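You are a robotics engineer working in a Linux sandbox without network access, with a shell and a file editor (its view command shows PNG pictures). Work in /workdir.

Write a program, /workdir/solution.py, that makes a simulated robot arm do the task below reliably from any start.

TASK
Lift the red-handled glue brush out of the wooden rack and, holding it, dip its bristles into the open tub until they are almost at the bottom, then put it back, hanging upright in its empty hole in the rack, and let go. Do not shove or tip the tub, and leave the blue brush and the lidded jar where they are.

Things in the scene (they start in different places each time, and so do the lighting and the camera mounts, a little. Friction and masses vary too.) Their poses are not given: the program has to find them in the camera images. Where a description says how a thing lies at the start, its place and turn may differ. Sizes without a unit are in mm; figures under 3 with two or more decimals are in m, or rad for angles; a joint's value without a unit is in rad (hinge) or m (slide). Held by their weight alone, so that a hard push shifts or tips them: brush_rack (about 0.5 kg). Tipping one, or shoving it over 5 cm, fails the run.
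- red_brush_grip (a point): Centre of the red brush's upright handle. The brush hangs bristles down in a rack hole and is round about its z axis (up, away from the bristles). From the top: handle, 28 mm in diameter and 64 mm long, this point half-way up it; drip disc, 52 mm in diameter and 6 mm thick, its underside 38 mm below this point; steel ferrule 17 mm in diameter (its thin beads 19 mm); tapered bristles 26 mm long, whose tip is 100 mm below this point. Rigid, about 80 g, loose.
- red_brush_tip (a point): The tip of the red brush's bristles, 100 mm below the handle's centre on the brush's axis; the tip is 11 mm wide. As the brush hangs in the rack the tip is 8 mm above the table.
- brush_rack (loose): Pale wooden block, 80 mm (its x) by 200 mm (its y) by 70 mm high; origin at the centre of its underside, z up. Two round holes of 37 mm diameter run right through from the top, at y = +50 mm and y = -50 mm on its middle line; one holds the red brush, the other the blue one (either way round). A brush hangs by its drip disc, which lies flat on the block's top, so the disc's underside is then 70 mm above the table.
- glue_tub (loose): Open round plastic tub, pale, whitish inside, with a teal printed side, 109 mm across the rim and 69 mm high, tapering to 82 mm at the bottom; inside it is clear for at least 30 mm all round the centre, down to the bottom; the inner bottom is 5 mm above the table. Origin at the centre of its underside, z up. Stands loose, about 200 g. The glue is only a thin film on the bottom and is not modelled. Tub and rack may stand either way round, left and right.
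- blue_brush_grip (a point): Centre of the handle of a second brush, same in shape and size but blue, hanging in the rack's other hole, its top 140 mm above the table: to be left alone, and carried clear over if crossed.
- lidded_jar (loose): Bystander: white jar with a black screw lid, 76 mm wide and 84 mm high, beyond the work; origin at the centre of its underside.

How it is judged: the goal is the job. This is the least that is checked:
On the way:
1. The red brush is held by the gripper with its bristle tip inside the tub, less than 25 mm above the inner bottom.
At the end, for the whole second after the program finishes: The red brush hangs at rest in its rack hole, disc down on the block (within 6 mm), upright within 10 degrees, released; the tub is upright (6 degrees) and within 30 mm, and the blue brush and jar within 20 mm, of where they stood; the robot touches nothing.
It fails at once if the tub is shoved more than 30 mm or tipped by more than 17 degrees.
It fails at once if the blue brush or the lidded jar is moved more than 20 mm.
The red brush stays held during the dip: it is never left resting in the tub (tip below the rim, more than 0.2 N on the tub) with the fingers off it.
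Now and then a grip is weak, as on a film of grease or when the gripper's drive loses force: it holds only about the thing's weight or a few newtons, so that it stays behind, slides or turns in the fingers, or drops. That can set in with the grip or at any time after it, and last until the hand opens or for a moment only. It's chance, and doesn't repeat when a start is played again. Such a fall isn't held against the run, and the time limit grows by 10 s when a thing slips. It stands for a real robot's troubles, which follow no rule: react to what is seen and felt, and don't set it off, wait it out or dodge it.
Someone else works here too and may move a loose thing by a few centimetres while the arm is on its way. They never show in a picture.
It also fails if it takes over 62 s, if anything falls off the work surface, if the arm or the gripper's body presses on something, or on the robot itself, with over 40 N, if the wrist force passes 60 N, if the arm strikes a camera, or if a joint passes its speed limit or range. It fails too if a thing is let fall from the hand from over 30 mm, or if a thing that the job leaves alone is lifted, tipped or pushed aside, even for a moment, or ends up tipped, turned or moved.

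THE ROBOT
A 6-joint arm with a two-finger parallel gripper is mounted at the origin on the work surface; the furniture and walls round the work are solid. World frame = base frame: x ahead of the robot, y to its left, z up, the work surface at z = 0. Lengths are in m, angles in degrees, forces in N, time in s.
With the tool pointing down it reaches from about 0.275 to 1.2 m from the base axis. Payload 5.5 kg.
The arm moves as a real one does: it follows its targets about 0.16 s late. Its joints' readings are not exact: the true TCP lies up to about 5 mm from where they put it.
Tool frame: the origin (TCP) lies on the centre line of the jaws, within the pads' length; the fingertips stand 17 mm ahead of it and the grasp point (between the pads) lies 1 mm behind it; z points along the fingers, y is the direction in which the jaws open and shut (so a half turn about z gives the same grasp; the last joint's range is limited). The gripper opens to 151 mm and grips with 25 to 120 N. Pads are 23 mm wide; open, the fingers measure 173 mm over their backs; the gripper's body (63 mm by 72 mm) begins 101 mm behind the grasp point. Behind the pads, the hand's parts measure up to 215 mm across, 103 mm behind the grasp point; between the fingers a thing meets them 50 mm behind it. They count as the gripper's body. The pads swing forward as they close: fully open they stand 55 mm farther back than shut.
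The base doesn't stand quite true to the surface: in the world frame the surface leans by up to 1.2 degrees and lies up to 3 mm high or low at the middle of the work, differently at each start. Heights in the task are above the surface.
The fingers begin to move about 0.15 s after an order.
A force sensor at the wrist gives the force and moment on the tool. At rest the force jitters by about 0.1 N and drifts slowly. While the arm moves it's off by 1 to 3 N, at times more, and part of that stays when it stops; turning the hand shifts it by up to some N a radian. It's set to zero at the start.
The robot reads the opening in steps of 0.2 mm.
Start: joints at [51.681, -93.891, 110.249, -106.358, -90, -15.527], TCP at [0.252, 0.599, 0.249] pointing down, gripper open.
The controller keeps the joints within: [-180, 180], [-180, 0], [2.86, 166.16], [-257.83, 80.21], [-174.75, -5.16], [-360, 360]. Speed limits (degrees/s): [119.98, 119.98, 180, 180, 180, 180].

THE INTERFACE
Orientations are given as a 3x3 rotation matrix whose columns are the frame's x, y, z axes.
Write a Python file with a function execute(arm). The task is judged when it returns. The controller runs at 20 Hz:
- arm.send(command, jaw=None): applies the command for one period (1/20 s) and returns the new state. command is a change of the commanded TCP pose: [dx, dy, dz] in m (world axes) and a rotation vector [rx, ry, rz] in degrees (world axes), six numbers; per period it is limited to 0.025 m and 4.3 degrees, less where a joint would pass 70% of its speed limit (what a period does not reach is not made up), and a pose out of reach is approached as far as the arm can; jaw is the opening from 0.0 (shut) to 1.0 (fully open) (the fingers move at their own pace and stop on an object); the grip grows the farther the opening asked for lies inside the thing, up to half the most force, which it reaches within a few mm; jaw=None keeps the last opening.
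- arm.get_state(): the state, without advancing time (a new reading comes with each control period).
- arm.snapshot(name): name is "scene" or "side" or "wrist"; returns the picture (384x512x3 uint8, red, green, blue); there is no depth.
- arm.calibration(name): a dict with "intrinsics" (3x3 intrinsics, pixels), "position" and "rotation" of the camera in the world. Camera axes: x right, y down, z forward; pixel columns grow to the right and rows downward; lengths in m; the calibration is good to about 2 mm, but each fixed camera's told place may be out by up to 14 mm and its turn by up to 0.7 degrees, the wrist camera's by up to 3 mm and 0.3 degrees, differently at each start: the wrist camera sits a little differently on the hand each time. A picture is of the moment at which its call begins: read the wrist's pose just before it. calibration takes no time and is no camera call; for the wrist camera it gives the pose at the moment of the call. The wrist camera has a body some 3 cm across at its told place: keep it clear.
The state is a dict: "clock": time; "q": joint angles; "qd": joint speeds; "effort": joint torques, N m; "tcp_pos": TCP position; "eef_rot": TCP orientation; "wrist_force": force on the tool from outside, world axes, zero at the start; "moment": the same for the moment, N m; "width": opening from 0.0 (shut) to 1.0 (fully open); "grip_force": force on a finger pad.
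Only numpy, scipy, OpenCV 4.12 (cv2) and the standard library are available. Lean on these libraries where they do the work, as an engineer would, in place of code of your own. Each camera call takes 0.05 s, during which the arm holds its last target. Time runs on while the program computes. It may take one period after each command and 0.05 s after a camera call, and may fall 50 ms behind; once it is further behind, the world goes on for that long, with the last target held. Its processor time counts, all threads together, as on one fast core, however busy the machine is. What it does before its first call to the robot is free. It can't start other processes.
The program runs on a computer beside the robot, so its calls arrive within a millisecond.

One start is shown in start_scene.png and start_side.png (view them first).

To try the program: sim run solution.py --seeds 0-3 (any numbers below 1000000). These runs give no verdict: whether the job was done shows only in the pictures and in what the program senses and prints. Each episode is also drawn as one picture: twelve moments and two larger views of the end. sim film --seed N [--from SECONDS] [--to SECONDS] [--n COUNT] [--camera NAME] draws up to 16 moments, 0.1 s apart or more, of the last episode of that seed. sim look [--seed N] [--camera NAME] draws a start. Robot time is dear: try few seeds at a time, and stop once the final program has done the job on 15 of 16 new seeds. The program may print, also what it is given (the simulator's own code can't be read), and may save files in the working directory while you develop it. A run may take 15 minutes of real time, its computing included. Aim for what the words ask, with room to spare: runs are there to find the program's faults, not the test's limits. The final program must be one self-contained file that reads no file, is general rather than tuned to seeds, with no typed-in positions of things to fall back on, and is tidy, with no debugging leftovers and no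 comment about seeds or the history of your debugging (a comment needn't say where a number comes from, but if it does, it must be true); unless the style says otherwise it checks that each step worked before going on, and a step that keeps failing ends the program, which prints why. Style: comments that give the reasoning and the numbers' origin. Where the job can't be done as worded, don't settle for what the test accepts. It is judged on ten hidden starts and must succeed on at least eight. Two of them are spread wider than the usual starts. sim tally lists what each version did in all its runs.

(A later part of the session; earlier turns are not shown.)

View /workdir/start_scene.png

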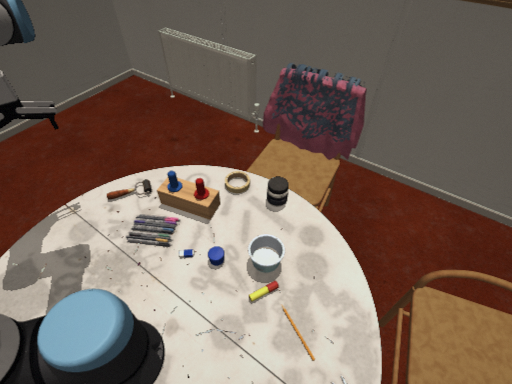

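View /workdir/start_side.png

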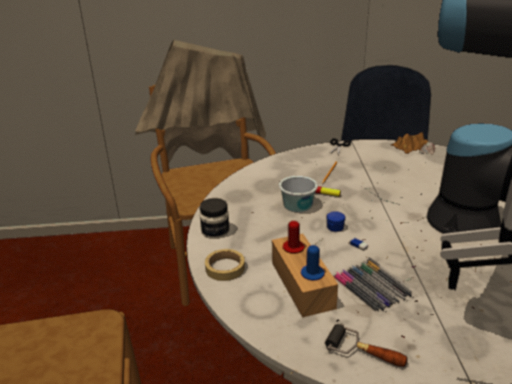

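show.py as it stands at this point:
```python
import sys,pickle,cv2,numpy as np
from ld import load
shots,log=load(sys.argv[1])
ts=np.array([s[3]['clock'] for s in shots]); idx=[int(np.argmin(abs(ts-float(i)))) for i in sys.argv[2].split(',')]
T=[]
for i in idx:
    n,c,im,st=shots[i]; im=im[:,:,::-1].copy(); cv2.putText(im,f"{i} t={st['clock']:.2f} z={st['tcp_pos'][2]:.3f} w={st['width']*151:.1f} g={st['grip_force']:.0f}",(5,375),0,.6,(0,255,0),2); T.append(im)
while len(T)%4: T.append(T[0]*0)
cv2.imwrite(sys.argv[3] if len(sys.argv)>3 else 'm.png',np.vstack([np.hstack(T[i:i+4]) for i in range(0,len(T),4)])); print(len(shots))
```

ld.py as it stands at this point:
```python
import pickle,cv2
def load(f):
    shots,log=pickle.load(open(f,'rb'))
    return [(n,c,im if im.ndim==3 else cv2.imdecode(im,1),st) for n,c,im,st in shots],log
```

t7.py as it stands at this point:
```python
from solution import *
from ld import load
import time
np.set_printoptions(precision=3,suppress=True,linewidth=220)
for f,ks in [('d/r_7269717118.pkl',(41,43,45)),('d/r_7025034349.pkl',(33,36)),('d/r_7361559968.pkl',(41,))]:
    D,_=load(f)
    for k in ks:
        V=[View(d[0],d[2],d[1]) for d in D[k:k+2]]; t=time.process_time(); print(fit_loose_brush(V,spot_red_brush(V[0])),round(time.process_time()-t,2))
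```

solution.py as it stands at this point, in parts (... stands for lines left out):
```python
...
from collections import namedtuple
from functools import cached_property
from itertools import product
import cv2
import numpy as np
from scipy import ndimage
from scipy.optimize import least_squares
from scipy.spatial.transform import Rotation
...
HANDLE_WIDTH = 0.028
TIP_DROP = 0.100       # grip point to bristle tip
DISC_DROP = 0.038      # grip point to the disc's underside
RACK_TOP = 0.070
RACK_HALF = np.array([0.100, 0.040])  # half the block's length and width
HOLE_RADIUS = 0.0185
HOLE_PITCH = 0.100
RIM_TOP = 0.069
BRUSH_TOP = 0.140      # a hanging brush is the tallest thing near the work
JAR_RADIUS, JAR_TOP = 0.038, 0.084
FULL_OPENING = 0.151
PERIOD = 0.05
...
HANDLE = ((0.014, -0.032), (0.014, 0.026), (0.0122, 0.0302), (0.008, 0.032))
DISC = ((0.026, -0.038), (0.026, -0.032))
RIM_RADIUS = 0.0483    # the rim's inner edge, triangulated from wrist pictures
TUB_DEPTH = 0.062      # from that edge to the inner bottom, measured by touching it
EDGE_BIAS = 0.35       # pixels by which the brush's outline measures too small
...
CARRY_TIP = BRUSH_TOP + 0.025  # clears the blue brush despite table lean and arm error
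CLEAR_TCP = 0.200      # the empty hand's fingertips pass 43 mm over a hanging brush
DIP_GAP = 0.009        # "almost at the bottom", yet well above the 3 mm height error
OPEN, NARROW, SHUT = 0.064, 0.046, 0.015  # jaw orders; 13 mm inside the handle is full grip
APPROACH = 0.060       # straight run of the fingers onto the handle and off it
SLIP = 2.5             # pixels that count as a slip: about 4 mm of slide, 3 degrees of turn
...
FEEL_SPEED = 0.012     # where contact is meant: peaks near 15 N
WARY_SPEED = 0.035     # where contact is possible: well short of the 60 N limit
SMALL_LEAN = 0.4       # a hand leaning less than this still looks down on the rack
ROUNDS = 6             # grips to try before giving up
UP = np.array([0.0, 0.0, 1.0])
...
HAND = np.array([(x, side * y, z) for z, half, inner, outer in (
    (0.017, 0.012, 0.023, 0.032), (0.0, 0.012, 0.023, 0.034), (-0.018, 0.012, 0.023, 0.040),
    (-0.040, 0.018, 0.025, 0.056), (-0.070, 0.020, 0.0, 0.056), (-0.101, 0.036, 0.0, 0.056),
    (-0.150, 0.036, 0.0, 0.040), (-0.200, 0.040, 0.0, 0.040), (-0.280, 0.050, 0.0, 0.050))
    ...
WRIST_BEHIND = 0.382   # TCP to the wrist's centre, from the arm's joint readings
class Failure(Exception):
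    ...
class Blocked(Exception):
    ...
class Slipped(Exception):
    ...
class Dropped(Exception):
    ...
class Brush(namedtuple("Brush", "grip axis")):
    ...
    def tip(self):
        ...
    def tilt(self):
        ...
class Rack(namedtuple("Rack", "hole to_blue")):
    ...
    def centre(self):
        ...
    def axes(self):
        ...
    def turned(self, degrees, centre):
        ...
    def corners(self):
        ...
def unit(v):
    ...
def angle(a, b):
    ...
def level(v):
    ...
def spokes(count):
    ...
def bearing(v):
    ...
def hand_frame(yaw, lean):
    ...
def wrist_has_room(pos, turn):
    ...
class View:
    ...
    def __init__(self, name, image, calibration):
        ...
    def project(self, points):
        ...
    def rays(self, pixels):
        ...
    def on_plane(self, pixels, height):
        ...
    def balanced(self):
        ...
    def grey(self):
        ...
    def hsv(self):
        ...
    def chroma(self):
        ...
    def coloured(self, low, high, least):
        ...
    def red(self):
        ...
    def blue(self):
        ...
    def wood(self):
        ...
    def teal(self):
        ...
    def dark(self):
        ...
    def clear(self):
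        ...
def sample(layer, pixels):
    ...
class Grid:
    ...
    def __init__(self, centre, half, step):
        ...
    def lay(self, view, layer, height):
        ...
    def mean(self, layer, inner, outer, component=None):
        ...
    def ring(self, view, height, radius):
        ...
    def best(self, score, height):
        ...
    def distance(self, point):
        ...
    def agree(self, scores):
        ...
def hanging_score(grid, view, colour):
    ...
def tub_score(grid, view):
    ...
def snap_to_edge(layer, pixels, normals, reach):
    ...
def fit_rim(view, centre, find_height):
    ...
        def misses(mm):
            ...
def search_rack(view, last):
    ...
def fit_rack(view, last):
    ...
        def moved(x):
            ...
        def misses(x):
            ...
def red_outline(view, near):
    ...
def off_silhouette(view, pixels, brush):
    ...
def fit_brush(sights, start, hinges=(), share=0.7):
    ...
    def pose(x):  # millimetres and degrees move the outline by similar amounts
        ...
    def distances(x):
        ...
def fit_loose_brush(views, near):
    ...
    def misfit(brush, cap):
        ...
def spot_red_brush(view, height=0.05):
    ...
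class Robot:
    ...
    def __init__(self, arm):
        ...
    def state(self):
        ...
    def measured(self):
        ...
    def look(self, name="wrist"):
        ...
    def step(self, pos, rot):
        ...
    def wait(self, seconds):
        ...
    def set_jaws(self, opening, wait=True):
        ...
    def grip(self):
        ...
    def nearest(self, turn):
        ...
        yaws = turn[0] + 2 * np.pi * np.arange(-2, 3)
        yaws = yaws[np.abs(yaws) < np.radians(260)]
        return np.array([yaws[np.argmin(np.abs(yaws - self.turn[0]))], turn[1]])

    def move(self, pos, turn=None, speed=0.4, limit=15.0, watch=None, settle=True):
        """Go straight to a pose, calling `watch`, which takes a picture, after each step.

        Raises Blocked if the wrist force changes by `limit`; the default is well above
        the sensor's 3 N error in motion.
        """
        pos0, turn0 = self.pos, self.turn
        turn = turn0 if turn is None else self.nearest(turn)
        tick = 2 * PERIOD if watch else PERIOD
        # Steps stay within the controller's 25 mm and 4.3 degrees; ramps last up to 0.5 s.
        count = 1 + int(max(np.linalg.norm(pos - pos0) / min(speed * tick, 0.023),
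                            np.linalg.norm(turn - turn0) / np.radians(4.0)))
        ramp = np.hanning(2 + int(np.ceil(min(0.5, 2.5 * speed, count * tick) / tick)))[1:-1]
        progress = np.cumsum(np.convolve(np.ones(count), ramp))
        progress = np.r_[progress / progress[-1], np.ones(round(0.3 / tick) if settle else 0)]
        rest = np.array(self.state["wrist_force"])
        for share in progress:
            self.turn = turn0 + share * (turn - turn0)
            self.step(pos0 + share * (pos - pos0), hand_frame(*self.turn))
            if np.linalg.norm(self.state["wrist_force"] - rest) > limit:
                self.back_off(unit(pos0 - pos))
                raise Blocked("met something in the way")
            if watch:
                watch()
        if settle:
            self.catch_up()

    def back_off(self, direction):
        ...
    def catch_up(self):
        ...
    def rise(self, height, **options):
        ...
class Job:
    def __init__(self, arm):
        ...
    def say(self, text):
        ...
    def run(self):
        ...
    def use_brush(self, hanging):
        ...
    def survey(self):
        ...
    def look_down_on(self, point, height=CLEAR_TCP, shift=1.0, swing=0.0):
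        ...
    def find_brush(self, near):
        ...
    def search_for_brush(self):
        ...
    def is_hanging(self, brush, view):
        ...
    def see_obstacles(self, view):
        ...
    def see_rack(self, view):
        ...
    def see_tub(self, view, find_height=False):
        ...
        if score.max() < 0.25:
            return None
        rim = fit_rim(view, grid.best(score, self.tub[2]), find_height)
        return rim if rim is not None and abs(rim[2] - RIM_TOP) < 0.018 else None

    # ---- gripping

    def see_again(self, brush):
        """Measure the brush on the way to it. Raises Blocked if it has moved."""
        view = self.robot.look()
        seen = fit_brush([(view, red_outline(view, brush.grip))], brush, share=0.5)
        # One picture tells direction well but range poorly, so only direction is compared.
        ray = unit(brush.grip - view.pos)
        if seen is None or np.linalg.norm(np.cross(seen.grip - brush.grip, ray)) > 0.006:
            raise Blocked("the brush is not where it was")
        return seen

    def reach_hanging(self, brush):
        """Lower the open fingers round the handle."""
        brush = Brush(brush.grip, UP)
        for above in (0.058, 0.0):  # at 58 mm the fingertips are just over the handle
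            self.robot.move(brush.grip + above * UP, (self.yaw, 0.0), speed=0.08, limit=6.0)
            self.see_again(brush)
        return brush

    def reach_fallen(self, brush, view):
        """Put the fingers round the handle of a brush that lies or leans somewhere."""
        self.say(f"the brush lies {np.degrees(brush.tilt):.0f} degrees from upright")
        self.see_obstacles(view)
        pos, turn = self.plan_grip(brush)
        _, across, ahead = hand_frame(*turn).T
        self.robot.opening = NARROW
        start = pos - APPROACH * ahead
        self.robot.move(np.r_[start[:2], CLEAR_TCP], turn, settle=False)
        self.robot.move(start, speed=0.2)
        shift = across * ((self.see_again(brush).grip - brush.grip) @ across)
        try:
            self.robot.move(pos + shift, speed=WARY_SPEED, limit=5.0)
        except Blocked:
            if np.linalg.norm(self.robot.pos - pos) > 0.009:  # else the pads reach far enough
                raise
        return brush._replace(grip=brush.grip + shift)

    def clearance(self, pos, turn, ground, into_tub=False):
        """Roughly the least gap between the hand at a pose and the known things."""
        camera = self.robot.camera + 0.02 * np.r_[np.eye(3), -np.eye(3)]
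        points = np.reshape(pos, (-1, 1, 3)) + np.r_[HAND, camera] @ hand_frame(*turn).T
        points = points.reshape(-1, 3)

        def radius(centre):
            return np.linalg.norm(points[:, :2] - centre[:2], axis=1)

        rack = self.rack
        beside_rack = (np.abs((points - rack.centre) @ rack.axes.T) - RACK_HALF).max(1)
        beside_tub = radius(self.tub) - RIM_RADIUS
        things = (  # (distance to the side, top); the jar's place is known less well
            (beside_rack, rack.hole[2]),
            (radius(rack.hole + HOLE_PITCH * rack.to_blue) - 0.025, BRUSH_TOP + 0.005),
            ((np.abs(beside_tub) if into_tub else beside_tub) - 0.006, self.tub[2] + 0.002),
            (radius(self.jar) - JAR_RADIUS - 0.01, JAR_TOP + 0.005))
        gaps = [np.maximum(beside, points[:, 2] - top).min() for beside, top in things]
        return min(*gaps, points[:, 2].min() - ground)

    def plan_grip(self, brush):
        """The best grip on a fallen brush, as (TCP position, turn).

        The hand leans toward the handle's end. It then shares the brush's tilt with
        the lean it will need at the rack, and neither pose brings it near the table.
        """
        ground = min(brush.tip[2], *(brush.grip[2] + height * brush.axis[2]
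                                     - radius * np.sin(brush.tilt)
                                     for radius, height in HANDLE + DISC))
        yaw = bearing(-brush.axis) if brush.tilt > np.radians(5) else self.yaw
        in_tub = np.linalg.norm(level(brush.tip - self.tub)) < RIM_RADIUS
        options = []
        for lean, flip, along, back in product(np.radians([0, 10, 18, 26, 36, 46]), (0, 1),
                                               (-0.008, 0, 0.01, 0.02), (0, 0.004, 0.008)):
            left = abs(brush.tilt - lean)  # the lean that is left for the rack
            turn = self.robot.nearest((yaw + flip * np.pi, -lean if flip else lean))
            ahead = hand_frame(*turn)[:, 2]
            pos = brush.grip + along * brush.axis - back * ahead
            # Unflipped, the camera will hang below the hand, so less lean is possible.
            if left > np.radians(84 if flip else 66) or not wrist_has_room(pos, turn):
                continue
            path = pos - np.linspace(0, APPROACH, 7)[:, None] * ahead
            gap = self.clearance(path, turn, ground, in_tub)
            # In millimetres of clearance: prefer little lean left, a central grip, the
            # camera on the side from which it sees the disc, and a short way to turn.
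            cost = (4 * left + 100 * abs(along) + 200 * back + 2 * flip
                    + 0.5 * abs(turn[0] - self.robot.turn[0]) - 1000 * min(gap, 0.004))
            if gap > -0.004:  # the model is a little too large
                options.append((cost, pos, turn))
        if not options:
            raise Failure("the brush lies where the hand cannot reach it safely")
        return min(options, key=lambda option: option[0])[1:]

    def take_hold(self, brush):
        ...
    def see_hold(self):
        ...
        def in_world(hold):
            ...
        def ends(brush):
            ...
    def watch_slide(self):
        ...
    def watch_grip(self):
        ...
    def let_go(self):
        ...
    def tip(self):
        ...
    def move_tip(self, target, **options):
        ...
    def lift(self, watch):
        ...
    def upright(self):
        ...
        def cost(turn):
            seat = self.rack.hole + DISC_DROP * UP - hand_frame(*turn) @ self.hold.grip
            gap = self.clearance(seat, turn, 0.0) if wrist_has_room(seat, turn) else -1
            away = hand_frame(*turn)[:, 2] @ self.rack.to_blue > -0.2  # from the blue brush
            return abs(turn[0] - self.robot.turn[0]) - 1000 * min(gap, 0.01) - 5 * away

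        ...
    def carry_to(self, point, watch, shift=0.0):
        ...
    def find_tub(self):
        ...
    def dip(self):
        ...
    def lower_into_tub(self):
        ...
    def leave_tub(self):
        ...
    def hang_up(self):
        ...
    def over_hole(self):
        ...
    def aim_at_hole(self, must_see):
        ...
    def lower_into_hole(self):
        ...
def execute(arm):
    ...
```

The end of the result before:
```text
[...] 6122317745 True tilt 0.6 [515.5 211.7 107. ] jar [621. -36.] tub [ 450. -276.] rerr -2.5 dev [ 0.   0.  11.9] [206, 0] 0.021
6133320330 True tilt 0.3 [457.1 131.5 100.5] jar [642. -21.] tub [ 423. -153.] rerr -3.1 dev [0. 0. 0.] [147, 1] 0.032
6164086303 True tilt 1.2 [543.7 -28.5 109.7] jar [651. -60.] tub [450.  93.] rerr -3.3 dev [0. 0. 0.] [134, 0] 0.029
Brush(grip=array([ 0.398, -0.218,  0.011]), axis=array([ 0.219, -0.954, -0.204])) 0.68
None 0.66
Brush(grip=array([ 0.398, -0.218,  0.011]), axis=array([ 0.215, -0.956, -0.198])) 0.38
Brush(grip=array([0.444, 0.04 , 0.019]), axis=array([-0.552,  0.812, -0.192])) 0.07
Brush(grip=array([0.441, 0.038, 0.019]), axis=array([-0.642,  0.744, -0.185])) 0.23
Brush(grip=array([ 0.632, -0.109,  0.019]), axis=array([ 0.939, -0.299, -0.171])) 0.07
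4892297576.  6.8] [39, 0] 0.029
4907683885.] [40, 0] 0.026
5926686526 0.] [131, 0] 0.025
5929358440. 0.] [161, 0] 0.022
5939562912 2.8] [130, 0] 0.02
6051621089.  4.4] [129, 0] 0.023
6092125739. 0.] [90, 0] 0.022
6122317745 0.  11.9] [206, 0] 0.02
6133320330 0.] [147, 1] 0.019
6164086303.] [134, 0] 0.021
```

```bash
cd /workdir; sed -i 's/share=0.55)/share=0.45)/' solution.py; . ./mk.sh; mk slide "dh>0.08" 28.6 1; mk drop "dh>0.12 and dt>0.1" 30 8; mk droptub "dt<0.02 and tip[2]<0.11" 30 8
sim run t_slide.py --seeds 9 | cut -c1-260; sim run t_drop.py --seeds 14,16,17 | cut -c1-260; sim run t_droptub.py --seeds 18 | cut -c1-260
```

```text
seed 9: ran (15.29 s, 0.64 s of it while the program computed)
  peaks (forces smoothed over 0.04 s; joint_speed as a share of its limit): {'wrist_N': 8.07, 'joint_speed': 0.42}
  printed:
      7.5 s  gripped the brush with 59 N
    INJECT at 9.6 [ 0.5531 -0.1327  0.165 ]
      9.8 s  the grip has lost its force; taking the brush to the rack
     10.1 s  the brush is not in the fingers; looking for it
     13.9 s  the brush lies 100 degrees from upright
      brush Brush(grip=array([0.4263, 0.0097, 0.0194]), axis=array([-0.8142,  0.553 , -0.1765])) tub [0.432  0.1058 0.069 ] jar [ 0.662 -0.042  0.084] Rack(hole=array([ 0.5813, -0.2168,  0.0723]), to_blue=array([-0.1899,  0.9818,  0.    ]))
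    stopping: the brush lies where the hand cannot reach it safely
    /workdir/d/r_7685142069.pkl
seed 9 drawn, picture: /workdir/pics/film_27_9.png
1 run
seed 14: ran (59.21 s, 1.21 s of it while the program computed)
  peaks (forces smoothed over 0.04 s; joint_speed as a share of its limit): {'wrist_N': 21.55, 'joint_speed': 0.67}
  printed:
      7.2 s  gripped the brush with 59 N
    INJECT at 9.64 [ 0.5233 -0.0236  0.165 ]
      9.8 s  the grip has lost its force; taking the brush to the rack
     10.6 s  the brush is not in the fingers; looking for it
     14.4 s  the brush lies 100 degrees from upright
      brush Brush(grip=array([ 0.597 , -0.0381,  0.0178]), axis=array([-0.0079, -0.9847, -0.1743])) tub [0.495 0.12  0.069] jar [ 0.681 -0.01   0.084] Rack(hole=array([ 0.5144, -0.1521,  0.0707]), to_blue=array([ 0.244 , -0.9698,  0.    ]))
      plan [ 0.597  -0.0381  0.0178] [89.5376 36.    ] -0.003026156306600261
     19.9 s  gripped the brush with 63 N
     20.2 s  met something in the way; taking the brush to the rack
      into hole Brush(grip=array([ 0.0001, -0.0002,  0.0029]), axis=array([-0.9125,  0.0001, -0.4092])) [ 59.5376 -65.8462]
      seat err 2.620139689191947
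     31.7 s  hung the brush up
     37.6 s  gripped the brush with 59 N
     44.9 s  the tip is 9 mm above the tub's bottom
      into hole Brush(grip=array([-0.0003,  0.0001,  0.0004]), axis=array([ 0.034 , -0.0015, -0.9994])) [105.7086   0.    ]
      seat err 1.2981070630229408
     55.5 s  hung the brush up
     57.1 s  done: the brush has been dipped and hangs in its hole
    /workdir/d/r_7886599948.pkl
seed 16: ran (15.77 s, 0.57 s of it while the program computed)
  peaks (forces smoothed over 0.04 s; joint_speed as a share of its limit): {'wrist_N': 8.51, 'joint_speed': 0.46}
  printed:
      6.8 s  gripped the brush with 60 N
    INJECT at 9.15 [0.5475 0.0398 0.1651]
      9.3 s  the grip has lost its force; taking the brush to the rack
     10.1 s  the brush is not in the fingers; looking for it
     14.2 s  the brush lies 100 degrees from upright
      brush Brush(grip=array([0.5696, 0.1947, 0.0188]), axis=array([ 0.7831, -0.5971, -0.1736])) tub [0.6077 0.2421 0.069 ] jar [ 0.663 -0.042  0.084] Rack(hole=array([ 0.4888, -0.0691,  0.0741]), to_blue=array([-0.1115, -0.9938,  0.    ]))
    stopping: the brush lies where the hand cannot reach it safely
    /workdir/d/r_7741767040.pkl
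seed 17: ran (15.22 s, 0.57 s of it while the program computed)
  peaks (forces smoothed over 0.04 s; joint_speed as a share of its limit): {'wrist_N': 8.71, 'joint_speed': 0.37}
  printed:
      6.3 s  gripped the brush with 59 N
    INJECT at 8.57 [0.5237 0.1148 0.165 ]
      8.8 s  the grip has lost its force; taking the brush to the rack
      9.5 s  the brush is not in the fingers; looking for it
     13.6 s  the brush lies 100 degrees from upright
      brush Brush(grip=array([ 0.6037, -0.0494,  0.0173]), axis=array([ 0.8558, -0.4877, -0.1726])) tub [ 0.6067 -0.1375  0.069 ] jar [ 0.515 -0.055  0.084] Rack(hole=array([0.4959, 0.2485, 0.0755]), to_blue=array([-0.1  , -0.995,  0.   ]))
    stopping: the brush lies where the hand cannot reach it safely
    /workdir/d/r_7732894345.pkl
seed 14 drawn, picture: /workdir/pics/film_30_14.png
seed 16 drawn, picture: /workdir/pics/film_30_16.png
seed 17 drawn, picture: /workdir/pics/film_30_17.png
3 run
seed 18: ran (55.78 s, 0.88 s of it while the program computed)
  peaks (forces smoothed over 0.04 s; joint_speed as a share of its limit): {'wrist_N': 9.69, 'joint_speed': 0.46}
  printed:
      7.0 s  gripped the brush with 59 N
    INJECT at 11.98 [0.4749 0.2011 0.1036]
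     12.2 s  the grip has lost its force; taking the brush to the rack
     12.9 s  the brush is not in the fingers; looking for it
     16.6 s  the brush lies 46 degrees from upright
      brush Brush(grip=array([0.4974, 0.2346, 0.0768]), axis=array([0.3642, 0.6141, 0.7002])) tub [0.4755 0.2038 0.0696] jar [ 0.669 -0.003  0.084] Rack(hole=array([ 0.5412, -0.1775,  0.0725]), to_blue=array([0.296 , 0.9552, 0.    ]))
      plan [0.5047 0.2469 0.0908] [239.3273  26.    ] 0.003920090241779028
     20.2 s  the brush is not where it was; measuring the brush again
     24.9 s  the brush lies 46 degrees from upright
      brush Brush(grip=array([0.4973, 0.2345, 0.0769]), axis=array([0.3654, 0.6129, 0.7006])) tub [0.4754 0.2039 0.0696] jar [ 0.669 -0.003  0.084] Rack(hole=array([ 0.5412, -0.1775,  0.0725]), to_blue=array([0.296 , 0.9552, 0.    ]))
      plan [0.5046 0.2468 0.0909] [239.2025  26.    ] 0.0040057740049180696
     28.5 s  the brush is not where it was; measuring the brush again
     33.1 s  the brush lies 45 degrees from upright
      brush Brush(grip=array([0.4973, 0.2345, 0.0768]), axis=array([0.3644, 0.6123, 0.7016])) tub [0.4754 0.2039 0.0696] jar [ 0.669 -0.003  0.084] Rack(hole=array([ 0.5412, -0.1775,  0.0725]), to_blue=array([0.296 , 0.9552, 0.    ]))
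      plan [0.5046 0.2468 0.0908] [239.2411  26.    ] 0.003950858513624936
     36.7 s  the brush is not where it was; measuring the brush again
     41.3 s  the brush lies 45 degrees from upright
      brush Brush(grip=array([0.4973, 0.2345, 0.0768]), axis=array([0.3645, 0.612 , 0.7018])) tub [0.4754 0.2039 0.0696] jar [ 0.669 -0.003  0.084] Rack(hole=array([ 0.5412, -0.1775,  0.0725]), to_blue=array([0.296 , 0.9552, 0.    ]))
      plan [0.5046 0.2468 0.0908] [239.2209  26.    ] 0.003975977125870639
     44.9 s  the brush is not where it was; measuring the brush again
     49.5 s  the brush lies 45 degrees from upright
      brush Brush(grip=array([0.4973, 0.2345, 0.0768]), axis=array([0.364 , 0.6119, 0.7022])) tub [0.4754 0.2039 0.0696] jar [ 0.669 -0.003  0.084] Rack(hole=array([ 0.5412, -0.1775,  0.0725]), to_blue=array([0.296 , 0.9552, 0.    ]))
      plan [0.5046 0.2468 0.0909] [239.2535  26.    ] 0.00402536003175237
     53.1 s  the brush is not where it was; measuring the brush again
    stopping: the job was not finished in 6 grips
    /workdir/d/r_8043719596.pkl
seed 18 drawn, picture: /workdir/pics/film_31_18.png
1 run
```

```bash
cd /workdir; python3 show.py d/r_8043719596.pkl 15.8,16.5,20.1,28.4 m2.png;  python3 show.py d/r_7685142069.pkl 13.1,13.8 a.png; python3 show.py d/r_7741767040.pkl 13.4,14.1 b.png; python3 show.py d/r_7732894345.pkl 12.8,13.5 c.png; python3 -c "
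import cv2,numpy as np
r=lambda f:cv2.imread(f)
cv2.imwrite('m2.png',np.vstack([r('m2.png'),np.hstack([r('a.png')[:,:512],r('b.png')[:,:1024],r('c.png')[:,:512]])]))"
cat > t7.py <<'E'
from solution import *
from ld import load
D,_=load('d/r_8043719596.pkl'); d=min(D,key=lambda d:abs(d[3]['clock']-20.1)); v=View(d[0],d[2],d[1])
b=Brush(np.array([0.4974, 0.2346, 0.0768]),np.array([0.3642, 0.6141, 0.7002])); o=red_outline(v,b.grip); s=fit_brush([(v,o)],b,share=.1); print(len(o),s, np.percentile(off_silhouette(v,o,b).min(0),[0,25,50,75,100]))
print(np.cross(s.grip-b.grip,unit(b.grip-v.pos)), d[3]['eef_rot'].T@(s.grip-b.grip))
E
python3 t7.py
```

View /workdir/m2.png

```text
81
34
41
41
163 Brush(grip=array([0.49785694, 0.24031609, 0.07191112]), axis=array([0.3642, 0.6141, 0.7002])) [-6.51525616 -2.70765806  0.78340343  3.0108281   6.02186506]
[-0.00631441  0.00104949  0.00063689] [-0.00677178  0.00252255  0.00213622]
```

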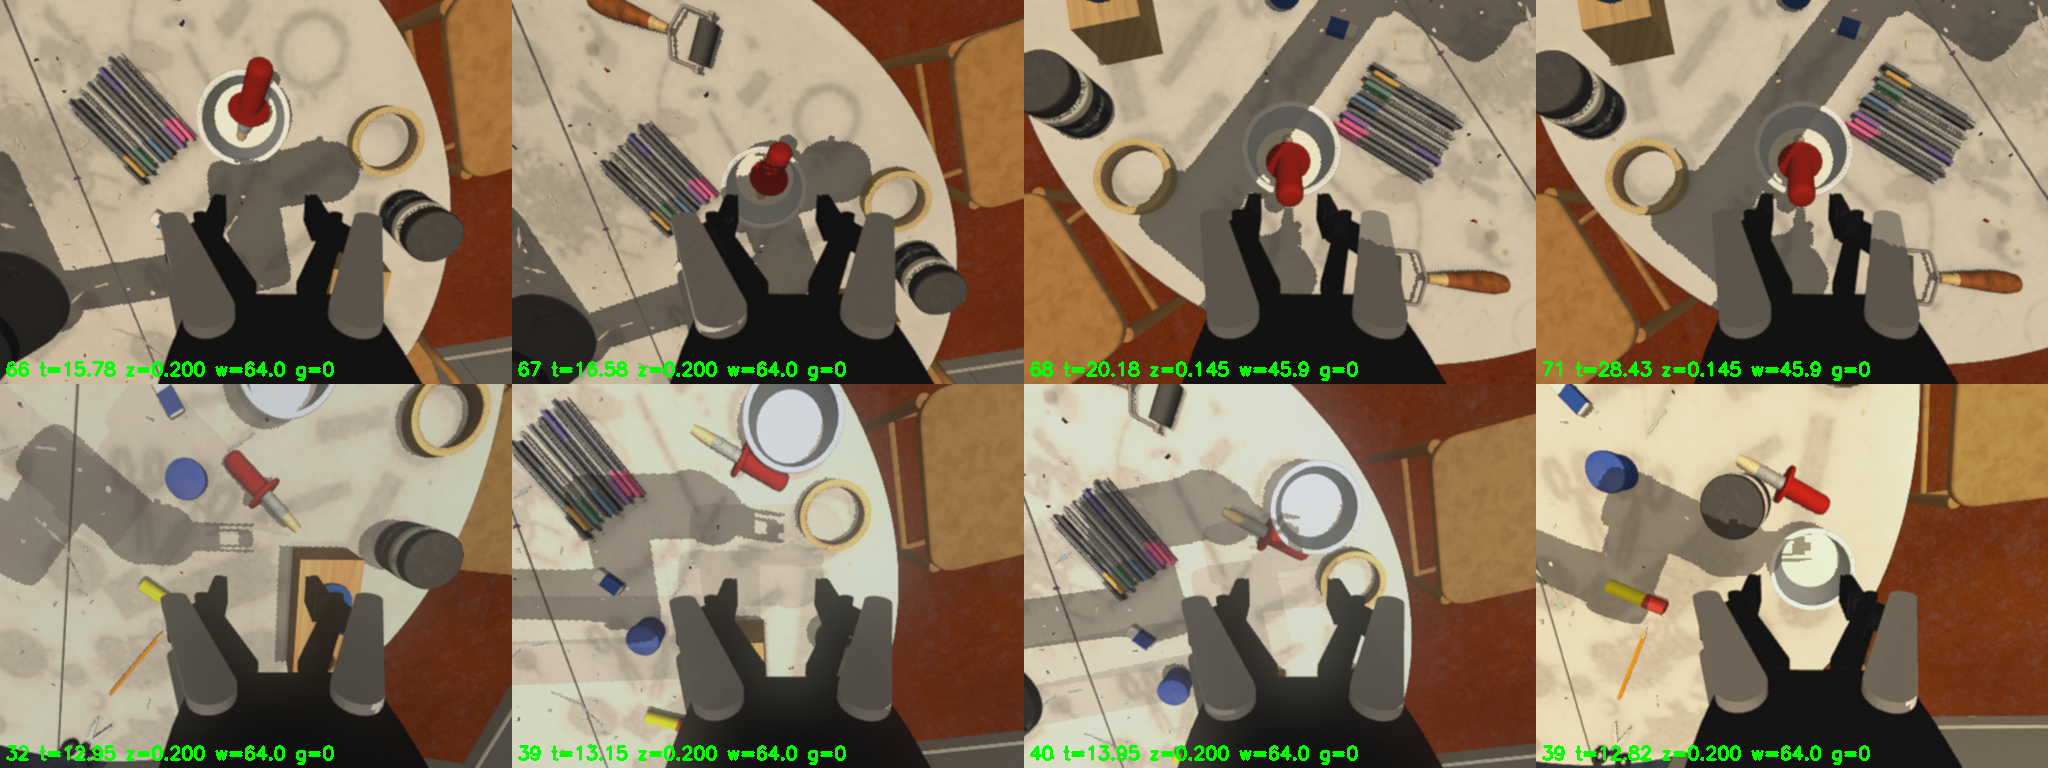

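```bash
cd /workdir; python3 - <<'E'
exec(open('ed.py').read())
rep("def see_again(self, brush):","def see_again(self, brush, tolerance):")
rep("ray)) > 0.006:","ray)) > tolerance:")
rep("            self.see_again(brush)\n","            self.see_again(brush, 0.006)\n")
rep("        shift = across * ((self.see_again(brush).grip - brush.grip) @ across)","        # With the hand turned round, the camera's mounting error counts twice.\n        shift = across * ((self.see_again(brush, 0.014).grip - brush.grip) @ across)")
rep("            if np.linalg.norm(self.state[\"wrist_force\"] - rest) > limit:","            force = self.state[\"wrist_force\"]\n            if min(np.linalg.norm(force - rest), np.linalg.norm(force)) > limit:")
rep("Raises Blocked if the wrist force changes by `limit`;","Raises Blocked if the wrist force grows by `limit`;")
rep('''"""Roughly the least gap between the hand at a pose and the known things."""''','''"""Roughly the gaps from the hand at a pose to rack, blue brush, tub, jar and ground."""''')
rep("        return min(*gaps, points[:, 2].min() - ground)","        return np.r_[gaps, points[:, 2].min() - ground]")
rep("gap = self.clearance(path, turn, ground, in_tub)","gaps = self.clearance(path, turn, ground, in_tub)")
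rep("- 1000 * min(gap, 0.004))","- 1000 * np.minimum(gaps, 0.004).sum())")
rep("if gap > -0.004:","if gaps.min() > -0.004:")
rep("gap = self.clearance(seat, turn, 0.0) if","gap = self.clearance(seat, turn, 0.0).min() if")
save()
E
cat solution.py rec.py > t_rec.py; rm -f d/r_7[0-7]*; sim run t_rec.py --seeds 20-31 | grep -v drawn
```

```text
seed 20: ran (28.16 s, 0.91 s of it while the program computed)
  peaks (forces smoothed over 0.04 s; joint_speed as a share of its limit): {'wrist_N': 10.46, 'joint_speed': 0.45}
  printed:
      7.3 s  gripped the brush with 59 N
     14.2 s  the tip is 9 mm above the tub's bottom
     24.6 s  hung the brush up
     26.3 s  done: the brush has been dipped and hangs in its hole
    /workdir/d/r_8238982408.pkl
seed 21: ran (28.94 s, 0.59 s of it while the program computed)
  peaks (forces smoothed over 0.04 s; joint_speed as a share of its limit): {'wrist_N': 15.15, 'joint_speed': 0.36}
  printed:
      6.1 s  gripped the brush with 59 N
     14.8 s  the tip is 9 mm above the tub's bottom
     25.6 s  hung the brush up
     27.2 s  done: the brush has been dipped and hangs in its hole
    /workdir/d/r_8252398482.pkl
seed 22: ran (29.47 s, 1.02 s of it while the program computed)
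  peaks (forces smoothed over 0.04 s; joint_speed as a share of its limit): {'wrist_N': 17.38, 'joint_speed': 0.46}
  printed:
      7.1 s  gripped the brush with 60 N
     14.8 s  the tip is 9 mm above the tub's bottom
     25.8 s  hung the brush up
     27.5 s  done: the brush has been dipped and hangs in its hole
    /workdir/d/r_8272425033.pkl
seed 23: ran (28.42 s, 0.88 s of it while the program computed)
  peaks (forces smoothed over 0.04 s; joint_speed as a share of its limit): {'wrist_N': 16.9, 'joint_speed': 0.38}
  printed:
      6.5 s  gripped the brush with 59 N
     14.6 s  the tip is 9 mm above the tub's bottom
     24.9 s  hung the brush up
     26.6 s  done: the brush has been dipped and hangs in its hole
    /workdir/d/r_8251798725.pkl
seed 24: ran (27.62 s, 0.77 s of it while the program computed)
  peaks (forces smoothed over 0.04 s; joint_speed as a share of its limit): {'wrist_N': 10.31, 'joint_speed': 0.41}
  printed:
      7.0 s  gripped the brush with 59 N
     13.9 s  the tip is 9 mm above the tub's bottom
     24.1 s  hung the brush up
     25.8 s  done: the brush has been dipped and hangs in its hole
    /workdir/d/r_8355585677.pkl
seed 25: ran (28.28 s, 0.73 s of it while the program computed)
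  peaks (forces smoothed over 0.04 s; joint_speed as a share of its limit): {'wrist_N': 17.25, 'joint_speed': 0.38}
  printed:
      6.5 s  gripped the brush with 59 N
     14.6 s  the tip is 9 mm above the tub's bottom
     24.8 s  hung the brush up
     26.5 s  done: the brush has been dipped and hangs in its hole
    /workdir/d/r_8380966036.pkl
seed 26: ran (28.41 s, 0.96 s of it while the program computed)
  peaks (forces smoothed over 0.04 s; joint_speed as a share of its limit): {'wrist_N': 19.22, 'joint_speed': 0.4}
  printed:
      6.9 s  gripped the brush with 60 N
     14.7 s  the tip is 9 mm above the tub's bottom
     24.8 s  hung the brush up
     26.6 s  done: the brush has been dipped and hangs in its hole
    /workdir/d/r_8392795868.pkl
seed 27: ran (28.39 s, 0.99 s of it while the program computed)
  peaks (forces smoothed over 0.04 s; joint_speed as a share of its limit): {'wrist_N': 15.59, 'joint_speed': 0.45}
  printed:
      7.4 s  gripped the brush with 59 N
     14.5 s  the tip is 9 mm above the tub's bottom
     24.9 s  hung the brush up
     26.5 s  done: the brush has been dipped and hangs in its hole
    /workdir/d/r_8376869928.pkl
seed 28: ran (30.12 s, 0.77 s of it while the program computed)
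  peaks (forces smoothed over 0.04 s; joint_speed as a share of its limit): {'wrist_N': 15.39, 'joint_speed': 0.33}
  printed:
      6.1 s  gripped the brush with 60 N
     15.2 s  the tip is 9 mm above the tub's bottom
     26.6 s  hung the brush up
     28.2 s  done: the brush has been dipped and hangs in its hole
    /workdir/d/r_8479782722.pkl
seed 29: ran (27.66 s, 0.86 s of it while the program computed)
  peaks (forces smoothed over 0.04 s; joint_speed as a share of its limit): {'wrist_N': 16.05, 'joint_speed': 0.4}
  printed:
      6.6 s  gripped the brush with 59 N
     14.2 s  the tip is 9 mm above the tub's bottom
     24.1 s  hung the brush up
     25.9 s  done: the brush has been dipped and hangs in its hole
    /workdir/d/r_8515522178.pkl
seed 30: ran (32.23 s, 0.88 s of it while the program computed)
  peaks (forces smoothed over 0.04 s; joint_speed as a share of its limit): {'wrist_N': 11.71, 'joint_speed': 0.38}
  printed:
      6.7 s  gripped the brush with 59 N
     13.7 s  the tub is not where it was; measuring it again
     17.6 s  the tub is not where it was; measuring it again
     21.5 s  the tub is not where it was; measuring it again
     30.3 s  hung the brush up
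    stopping: the brush could not be lowered into the tub
    /workdir/d/r_8564703675.pkl
seed 31: ran (29.33 s, 0.58 s of it while the program computed)
  peaks (forces smoothed over 0.04 s; joint_speed as a share of its limit): {'wrist_N': 15.02, 'joint_speed': 0.48}
  printed:
      7.6 s  gripped the brush with 59 N
     15.0 s  the tip is 9 mm above the tub's bottom
     26.0 s  hung the brush up
     27.7 s  done: the brush has been dipped and hangs in its hole
    /workdir/d/r_8505035657.pkl
12 run
```

```bash
cd /workdir; python3 show.py d/r_8564703675.pkl 10.2,10.8,12.2,12.7,14.6,16.6,18.5,20.5; cat > t7.py <<'E'
from solution import *
from ld import load
np.set_printoptions(precision=4,suppress=True,linewidth=220)
D,_=load('d/r_8564703675.pkl')
for d in D:
    if 9<d[3]['clock']<18 and np.abs(d[3]['qd']).max()<2:
        v=View(d[0],d[2],d[1]); g=Grid(d[3]['tcp_pos'],.14,.002); s=tub_score(g,v); p=g.best(s,.069); print(round(d[3]['clock'],2),d[3]['tcp_pos'],s.max(),p,g.ring(v,.069,RIM_RADIUS).max(),fit_rim(v,p,False),fit_rim(v,p,True))
E
python3 t7.py
```

View /workdir/m.png

```text
203
10.62 [ 0.653  -0.2511  0.2653] 0.8350127 [ 0.627  -0.1731  0.069 ] 0.8350127 [ 0.6278 -0.1722  0.069 ] [ 0.6281 -0.1724  0.0642]
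10.72 [ 0.6532 -0.2517  0.2654] 0.8361695 [ 0.6292 -0.1717  0.069 ] 0.8361695 [ 0.6279 -0.1722  0.069 ] [ 0.6281 -0.1725  0.0642]
10.78 [ 0.6532 -0.2518  0.2654] 0.83390164 [ 0.6292 -0.1718  0.069 ] 0.83390164 [ 0.6279 -0.1722  0.069 ] [ 0.6281 -0.1725  0.0641]
10.88 [ 0.6532 -0.2518  0.2654] 0.83380085 [ 0.6292 -0.1718  0.069 ] 0.83380085 [ 0.6279 -0.1721  0.069 ] [ 0.6281 -0.1724  0.0642]
10.97 [ 0.6528 -0.2504  0.2654] 0.8406129 [ 0.6288 -0.1724  0.069 ] 0.8406129 [ 0.6278 -0.1719  0.069 ] [ 0.6281 -0.1721  0.0642]
12.57 [ 0.6279 -0.1671  0.1901] 0.30221468 [ 0.6219 -0.1311  0.069 ] 0.31374598 None None
12.68 [ 0.628  -0.1671  0.1897] 0.3034267 [ 0.622  -0.1311  0.069 ] 0.32003576 None None
12.72 [ 0.628  -0.1671  0.1896] 0.30453542 [ 0.622  -0.1311  0.069 ] 0.31890154 None None
12.82 [ 0.628  -0.1671  0.1896] 0.30382374 [ 0.622  -0.1311  0.069 ] 0.320067 None None
13.82 [ 0.6285 -0.1687  0.2648] 0.5830732 [ 0.6285 -0.1727  0.069 ] 0.5830732 [ 0.6284 -0.1729  0.069 ] [ 0.6283 -0.1735  0.064 ]
14.53 [ 0.645  -0.2492  0.2653] 0.8615186 [ 0.629  -0.1732  0.069 ] 0.8615186 [ 0.6279 -0.1724  0.069 ] [ 0.6282 -0.1727  0.064 ]
14.62 [ 0.6452 -0.2501  0.2654] 0.84443885 [ 0.6292 -0.1741  0.069 ] 0.84443885 [ 0.6283 -0.1723  0.069 ] [ 0.6282 -0.1725  0.0641]
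14.68 [ 0.6452 -0.2502  0.2654] 0.84833205 [ 0.6292 -0.1722  0.069 ] 0.84833205 [ 0.6283 -0.1723  0.069 ] [ 0.6282 -0.1725  0.0642]
14.78 [ 0.6453 -0.2503  0.2654] 0.84705603 [ 0.6293 -0.1723  0.069 ] 0.84705603 [ 0.6284 -0.1722  0.069 ] [ 0.6282 -0.1725  0.0641]
14.88 [ 0.645  -0.2489  0.2654] 0.8610089 [ 0.629  -0.1729  0.069 ] 0.8610089 [ 0.6279 -0.172   0.069 ] [ 0.6282 -0.1722  0.0639]
15.57 [ 0.6285 -0.1683  0.2646] 0.5828693 [ 0.6285 -0.1723  0.069 ] 0.5828693 [ 0.6284 -0.1725  0.069 ] [ 0.6283 -0.1731  0.0639]
16.48 [ 0.628  -0.1672  0.1901] 0.30467334 [ 0.622  -0.1312  0.069 ] 0.3143558 None None
16.57 [ 0.6281 -0.1672  0.1896] 0.30191174 [ 0.6221 -0.1312  0.069 ] 0.31679025 None None
16.62 [ 0.6281 -0.1672  0.1896] 0.29696032 [ 0.6221 -0.1312  0.069 ] 0.32073253 None None
16.73 [ 0.6281 -0.1672  0.1895] 0.29546326 [ 0.6221 -0.1312  0.069 ] 0.31961936 None None
```

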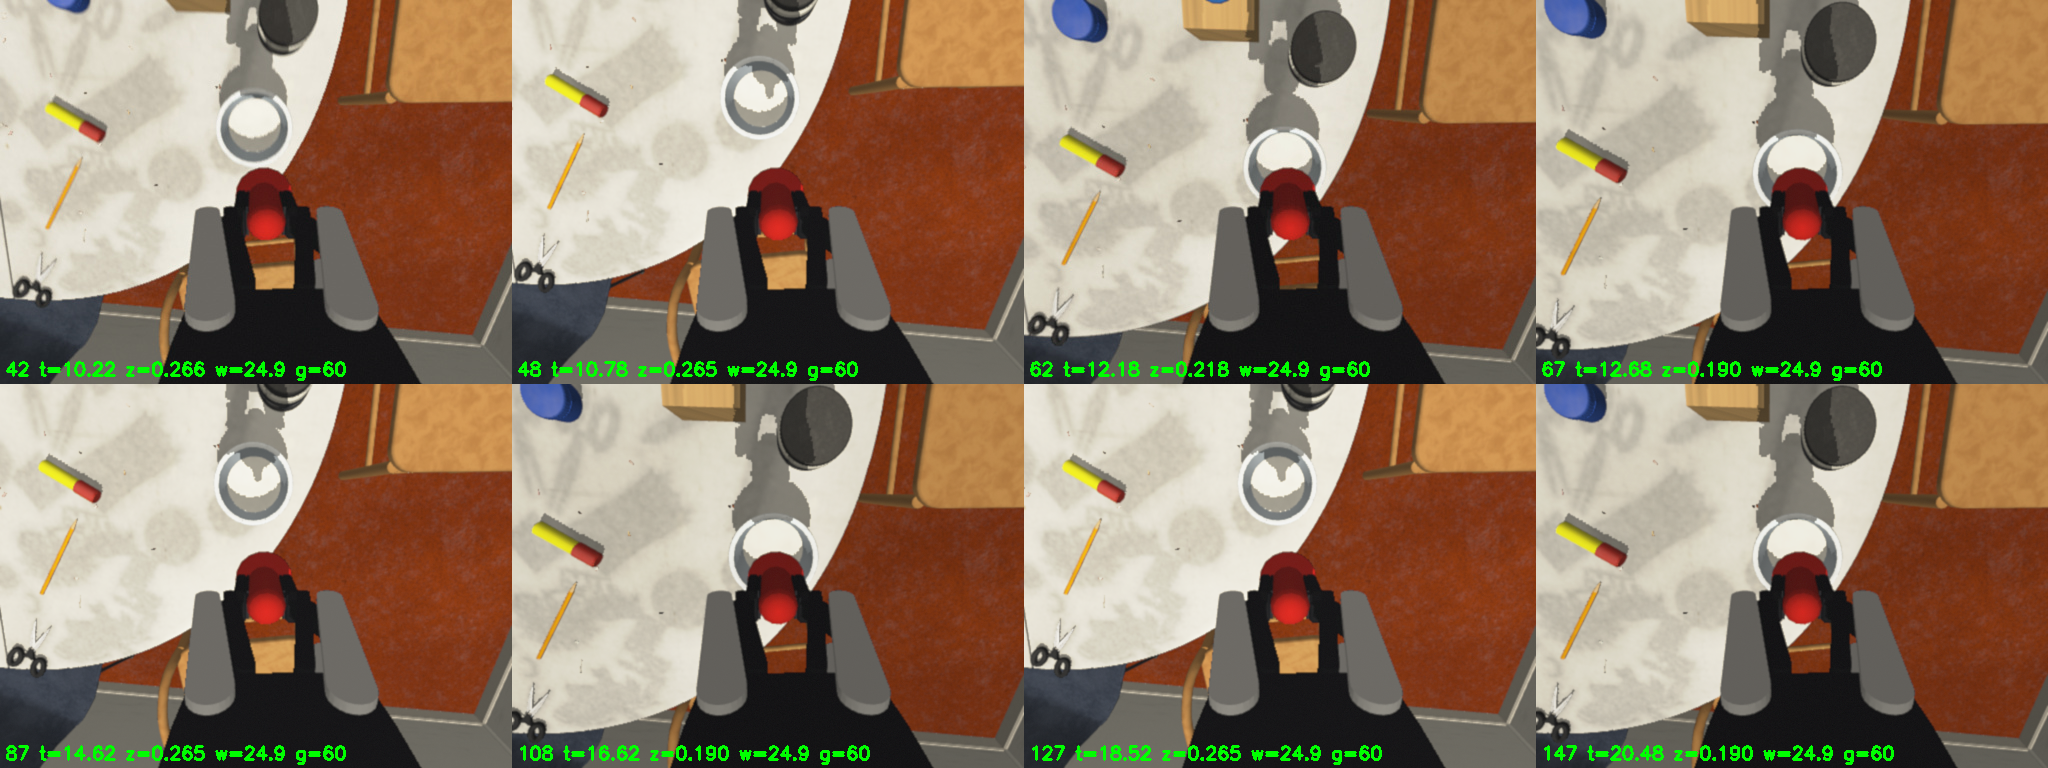

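```bash
cd /workdir; cat > t8.py <<'E'
from solution import *
from ld import load
import glob,sys
np.set_printoptions(precision=1,suppress=True,linewidth=220)
for f in sys.argv[1:]:
    D,log=load(f); V=lambda d:View(d[0],d[2],d[1]); W=[d for d in D if d[0]=='wrist']
    v=[V(d) for d in W[:2]]; b0=fit_loose_brush(v,spot_red_brush(v[0],.108))
    R=W[1][3]['eef_rot']; x=R[:,0]
    u=[V(d) for d in W[-2:]]; b1=fit_loose_brush(u,spot_red_brush(u[0],.108))
    def rk(view,b):
        rs=[fit_rack(view,Rack(b.grip-DISC_DROP*UP,s*x)) for s in (1,-1)]; bl=[Grid(b.grip+.1*s*x,.02,.004).lay(view,view.blue,.075).mean() for s in (1,-1)]
        return rs[int(np.argmax(bl))]
    r0,r1=rk(v[1],b0),rk(u[1],b1)
    H=[d for d in W if d[3]['grip_force']>40]; p,R=H[0][3]['tcp_pos'],H[0][3]['eef_rot']; w=V(H[0]); h=fit_brush([(w,red_outline(w,p))],Brush(p,UP),R[:,1])
    # tub: fullest view, then the hover view
    far=[d for d in H if np.linalg.norm((d[3]['tcp_pos']-b0.grip)[:2])>.12 and np.abs(d[3]['qd']).max()<2]
    lo=[d for d in far if .18<d[3]['tcp_pos'][2]<.205][:3]; hi=[d for d in far if d[3]['tcp_pos'][2]>.25 and d[3]['clock']<lo[0][3]['clock']][-2]
    w=V(hi); g=Grid(lo[0][3]['tcp_pos'],.1,.002); s=tub_score(g,w); t=fit_rim(w,g.best(s,.069),True)
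    c=fit_rim(V(lo[-1]),t,False)
    print(f[4:14],'tilt0',round(np.degrees(b0.tilt),1),'inhand',round(np.degrees(np.arcsin(h.axis@R[:,0])),1),'| off0',None if r0 is None else R.T@(b0.grip-r0.hole)*1000,'off1',None if r1 is None else R.T@(b1.grip-r1.hole)*1000,'tilt1',round(np.degrees(b1.tilt),1),'rack moved',None if r0 is None or r1 is None else (r1.hole-r0.hole)*1000,'| tub',round(s.max(),2),None if c is None else (c-t)*1000)
E
python3 t8.py d/r_8[2-5]* d/r_59* d/r_605* d/r_61*
```

```text
8238982408 tilt0 1.2 inhand 2.8 | off0 [  2.9  -1.3 -38. ] off1 [  4.8  -0.3 -38. ] tilt1 1.3 rack moved [-0.   0.1  0.8] | tub 0.84 [0.  0.4 0. ]
8251798725 tilt0 1.1 inhand 1.1 | off0 [ -1.3  -0.4 -38. ] off1 [  1.4   0.8 -38. ] tilt1 0.4 rack moved [ 0.1  0.2 -1.1] | tub 0.86 [-0.5  0.4  0. ]
8252398482 tilt0 0.2 inhand 1.8 | off0 [  0.    1.6 -38. ] off1 [  3.6   0.6 -38. ] tilt1 0.5 rack moved [-0.1 -0.  -0.1] | tub 0.91 [-0.2  0.4  0. ]
8272425033 tilt0 0.1 inhand 1.6 | off0 [ -2.5  -0.9 -38. ] off1 [  2.7   0.2 -38. ] tilt1 0.2 rack moved [-0.  -0.  -0.3] | tub 0.9 [-0.3 -0.1  0. ]
Traceback (most recent call last):
  File "/workdir/t8.py", line 17, in <module>
    lo=[d for d in far if .18<d[3]['tcp_pos'][2]<.205][:3]; hi=[d for d in far if d[3]['tcp_pos'][2]>.25 and d[3]['clock']<lo[0][3]['clock']][-2]
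                                                               ~~~~~~~~~~~~~~~~~~~~~~~~~~~~~~~~~~~~~~~~~~~~~~~~~~~~~~~~~~~~~~~~~~~~~~~~~~~~~~^^^^
IndexError: list index out of range
```

```bash
cd /workdir; sed -i 's/\[:2\])>.12 and np.abs(d\[3\]\[.qd.\]).max()<2\]/[:2])>.07 and np.abs(d[3]["qd"]).max()<2]/' t8.py; for f in d/r_8[3-5]* d/r_59* d/r_605* d/r_61*; do python3 t8.py $f 2>&1 | tail -1 & (( ++i % 4 == 0 )) && wait; done; wait
```

```text
8392795868 tilt0 0.7 inhand 1.6 | off0 [ -2.  -0. -38.] off1 [  2.6   0.3 -38. ] tilt1 0.6 rack moved [-0.   0.  -0.3] | tub 0.89 [-0.4  0.2  0. ]
8380966036 tilt0 0.9 inhand 1.8 | off0 [  2.8  -0.9 -38. ] off1 [  3.7   0.1 -38. ] tilt1 0.6 rack moved [-0.  -0.   0.4] | tub 0.88 [ 0.2 -0.3  0. ]
8376869928 tilt0 1.0 inhand 0.9 | off0 [ -1.1   2.  -38. ] off1 [  1.4   0.2 -38. ] tilt1 1.2 rack moved [ 0.  -0.1 -1.2] | tub 0.89 [-0.3  0.1  0. ]
8355585677 tilt0 0.8 inhand 1.3 | off0 [  0.7   1.4 -38. ] off1 [  2.8  -0.2 -38. ] tilt1 0.3 rack moved [-0.   0.1  0.5] | tub 0.89 [ 0.  -0.2  0. ]
8515522178 tilt0 0.7 inhand 2.1 | off0 [  0.2   2.1 -38. ] off1 [  4.3   0.1 -38. ] tilt1 1.3 rack moved [ 0.  -0.1  0.5] | tub 0.86 [0.1 0.2 0. ]
8479782722 tilt0 0.8 inhand 1.1 | off0 [ -0.9   1.5 -38. ] off1 [  2.4   0.4 -38. ] tilt1 1.0 rack moved [-0.1 -0.1 -1. ] | tub 0.88 [-0.4  0.   0. ]
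8505035657 tilt0 0.6 inhand -0.2 | off0 [ -0.3  -1.7 -38. ] off1 [ -0.5  -0.  -38. ] tilt1 1.9 rack moved [ 0.   0.1 -0.3] | tub 0.9 [-0.8  0.3  0. ]
AttributeError: 'NoneType' object has no attribute 'grip'
IndexError: list index out of range
5929358440 tilt0 0.3 inhand 1.7 | off0 [ -1.6   1.8 -38. ] off1 [  2.3   0.5 -38. ] tilt1 0.7 rack moved [-0.  -0.1  0.4] | tub 0.83 [-0.1  0.4  0. ]
5926686526 tilt0 0.3 inhand 1.7 | off0 [  0.9   3.3 -38. ] off1 [  1.7   0.1 -38. ] tilt1 0.6 rack moved [-0.  -0.2  1.1] | tub 0.91 [0.2 0.1 0. ]
6051621089 tilt0 0.6 inhand 1.7 | off0 [  0.7   2.  -38. ] off1 [  1.3  -0.  -38. ] tilt1 0.6 rack moved [ 0.   0.1 -0.4] | tub 0.84 [0.2 0.3 0. ]
6133320330 tilt0 0.3 inhand 1.6 | off0 [ -3.8  -1.2 -38. ] off1 [  1.5   0.3 -38. ] tilt1 1.3 rack moved [-0.1 -0.1  0.7] | tub 0.86 [-0.4  0.5  0. ]
6122317745 tilt0 0.6 inhand 1.5 | off0 [ -0.5  -0.2 -38. ] off1 [  2.6   1.6 -38. ] tilt1 0.1 rack moved [-0.  -0.1 -0.5] | tub 0.89 [-0.6 -0.4  0. ]
6164086303 tilt0 1.2 inhand 2.2 | off0 [ -1.1   1.8 -38. ] off1 [  2.2   0.1 -38. ] tilt1 0.4 rack moved [-0.  -0.1 -0.7] | tub 0.9 [-0.2  0.6  0. ]
```

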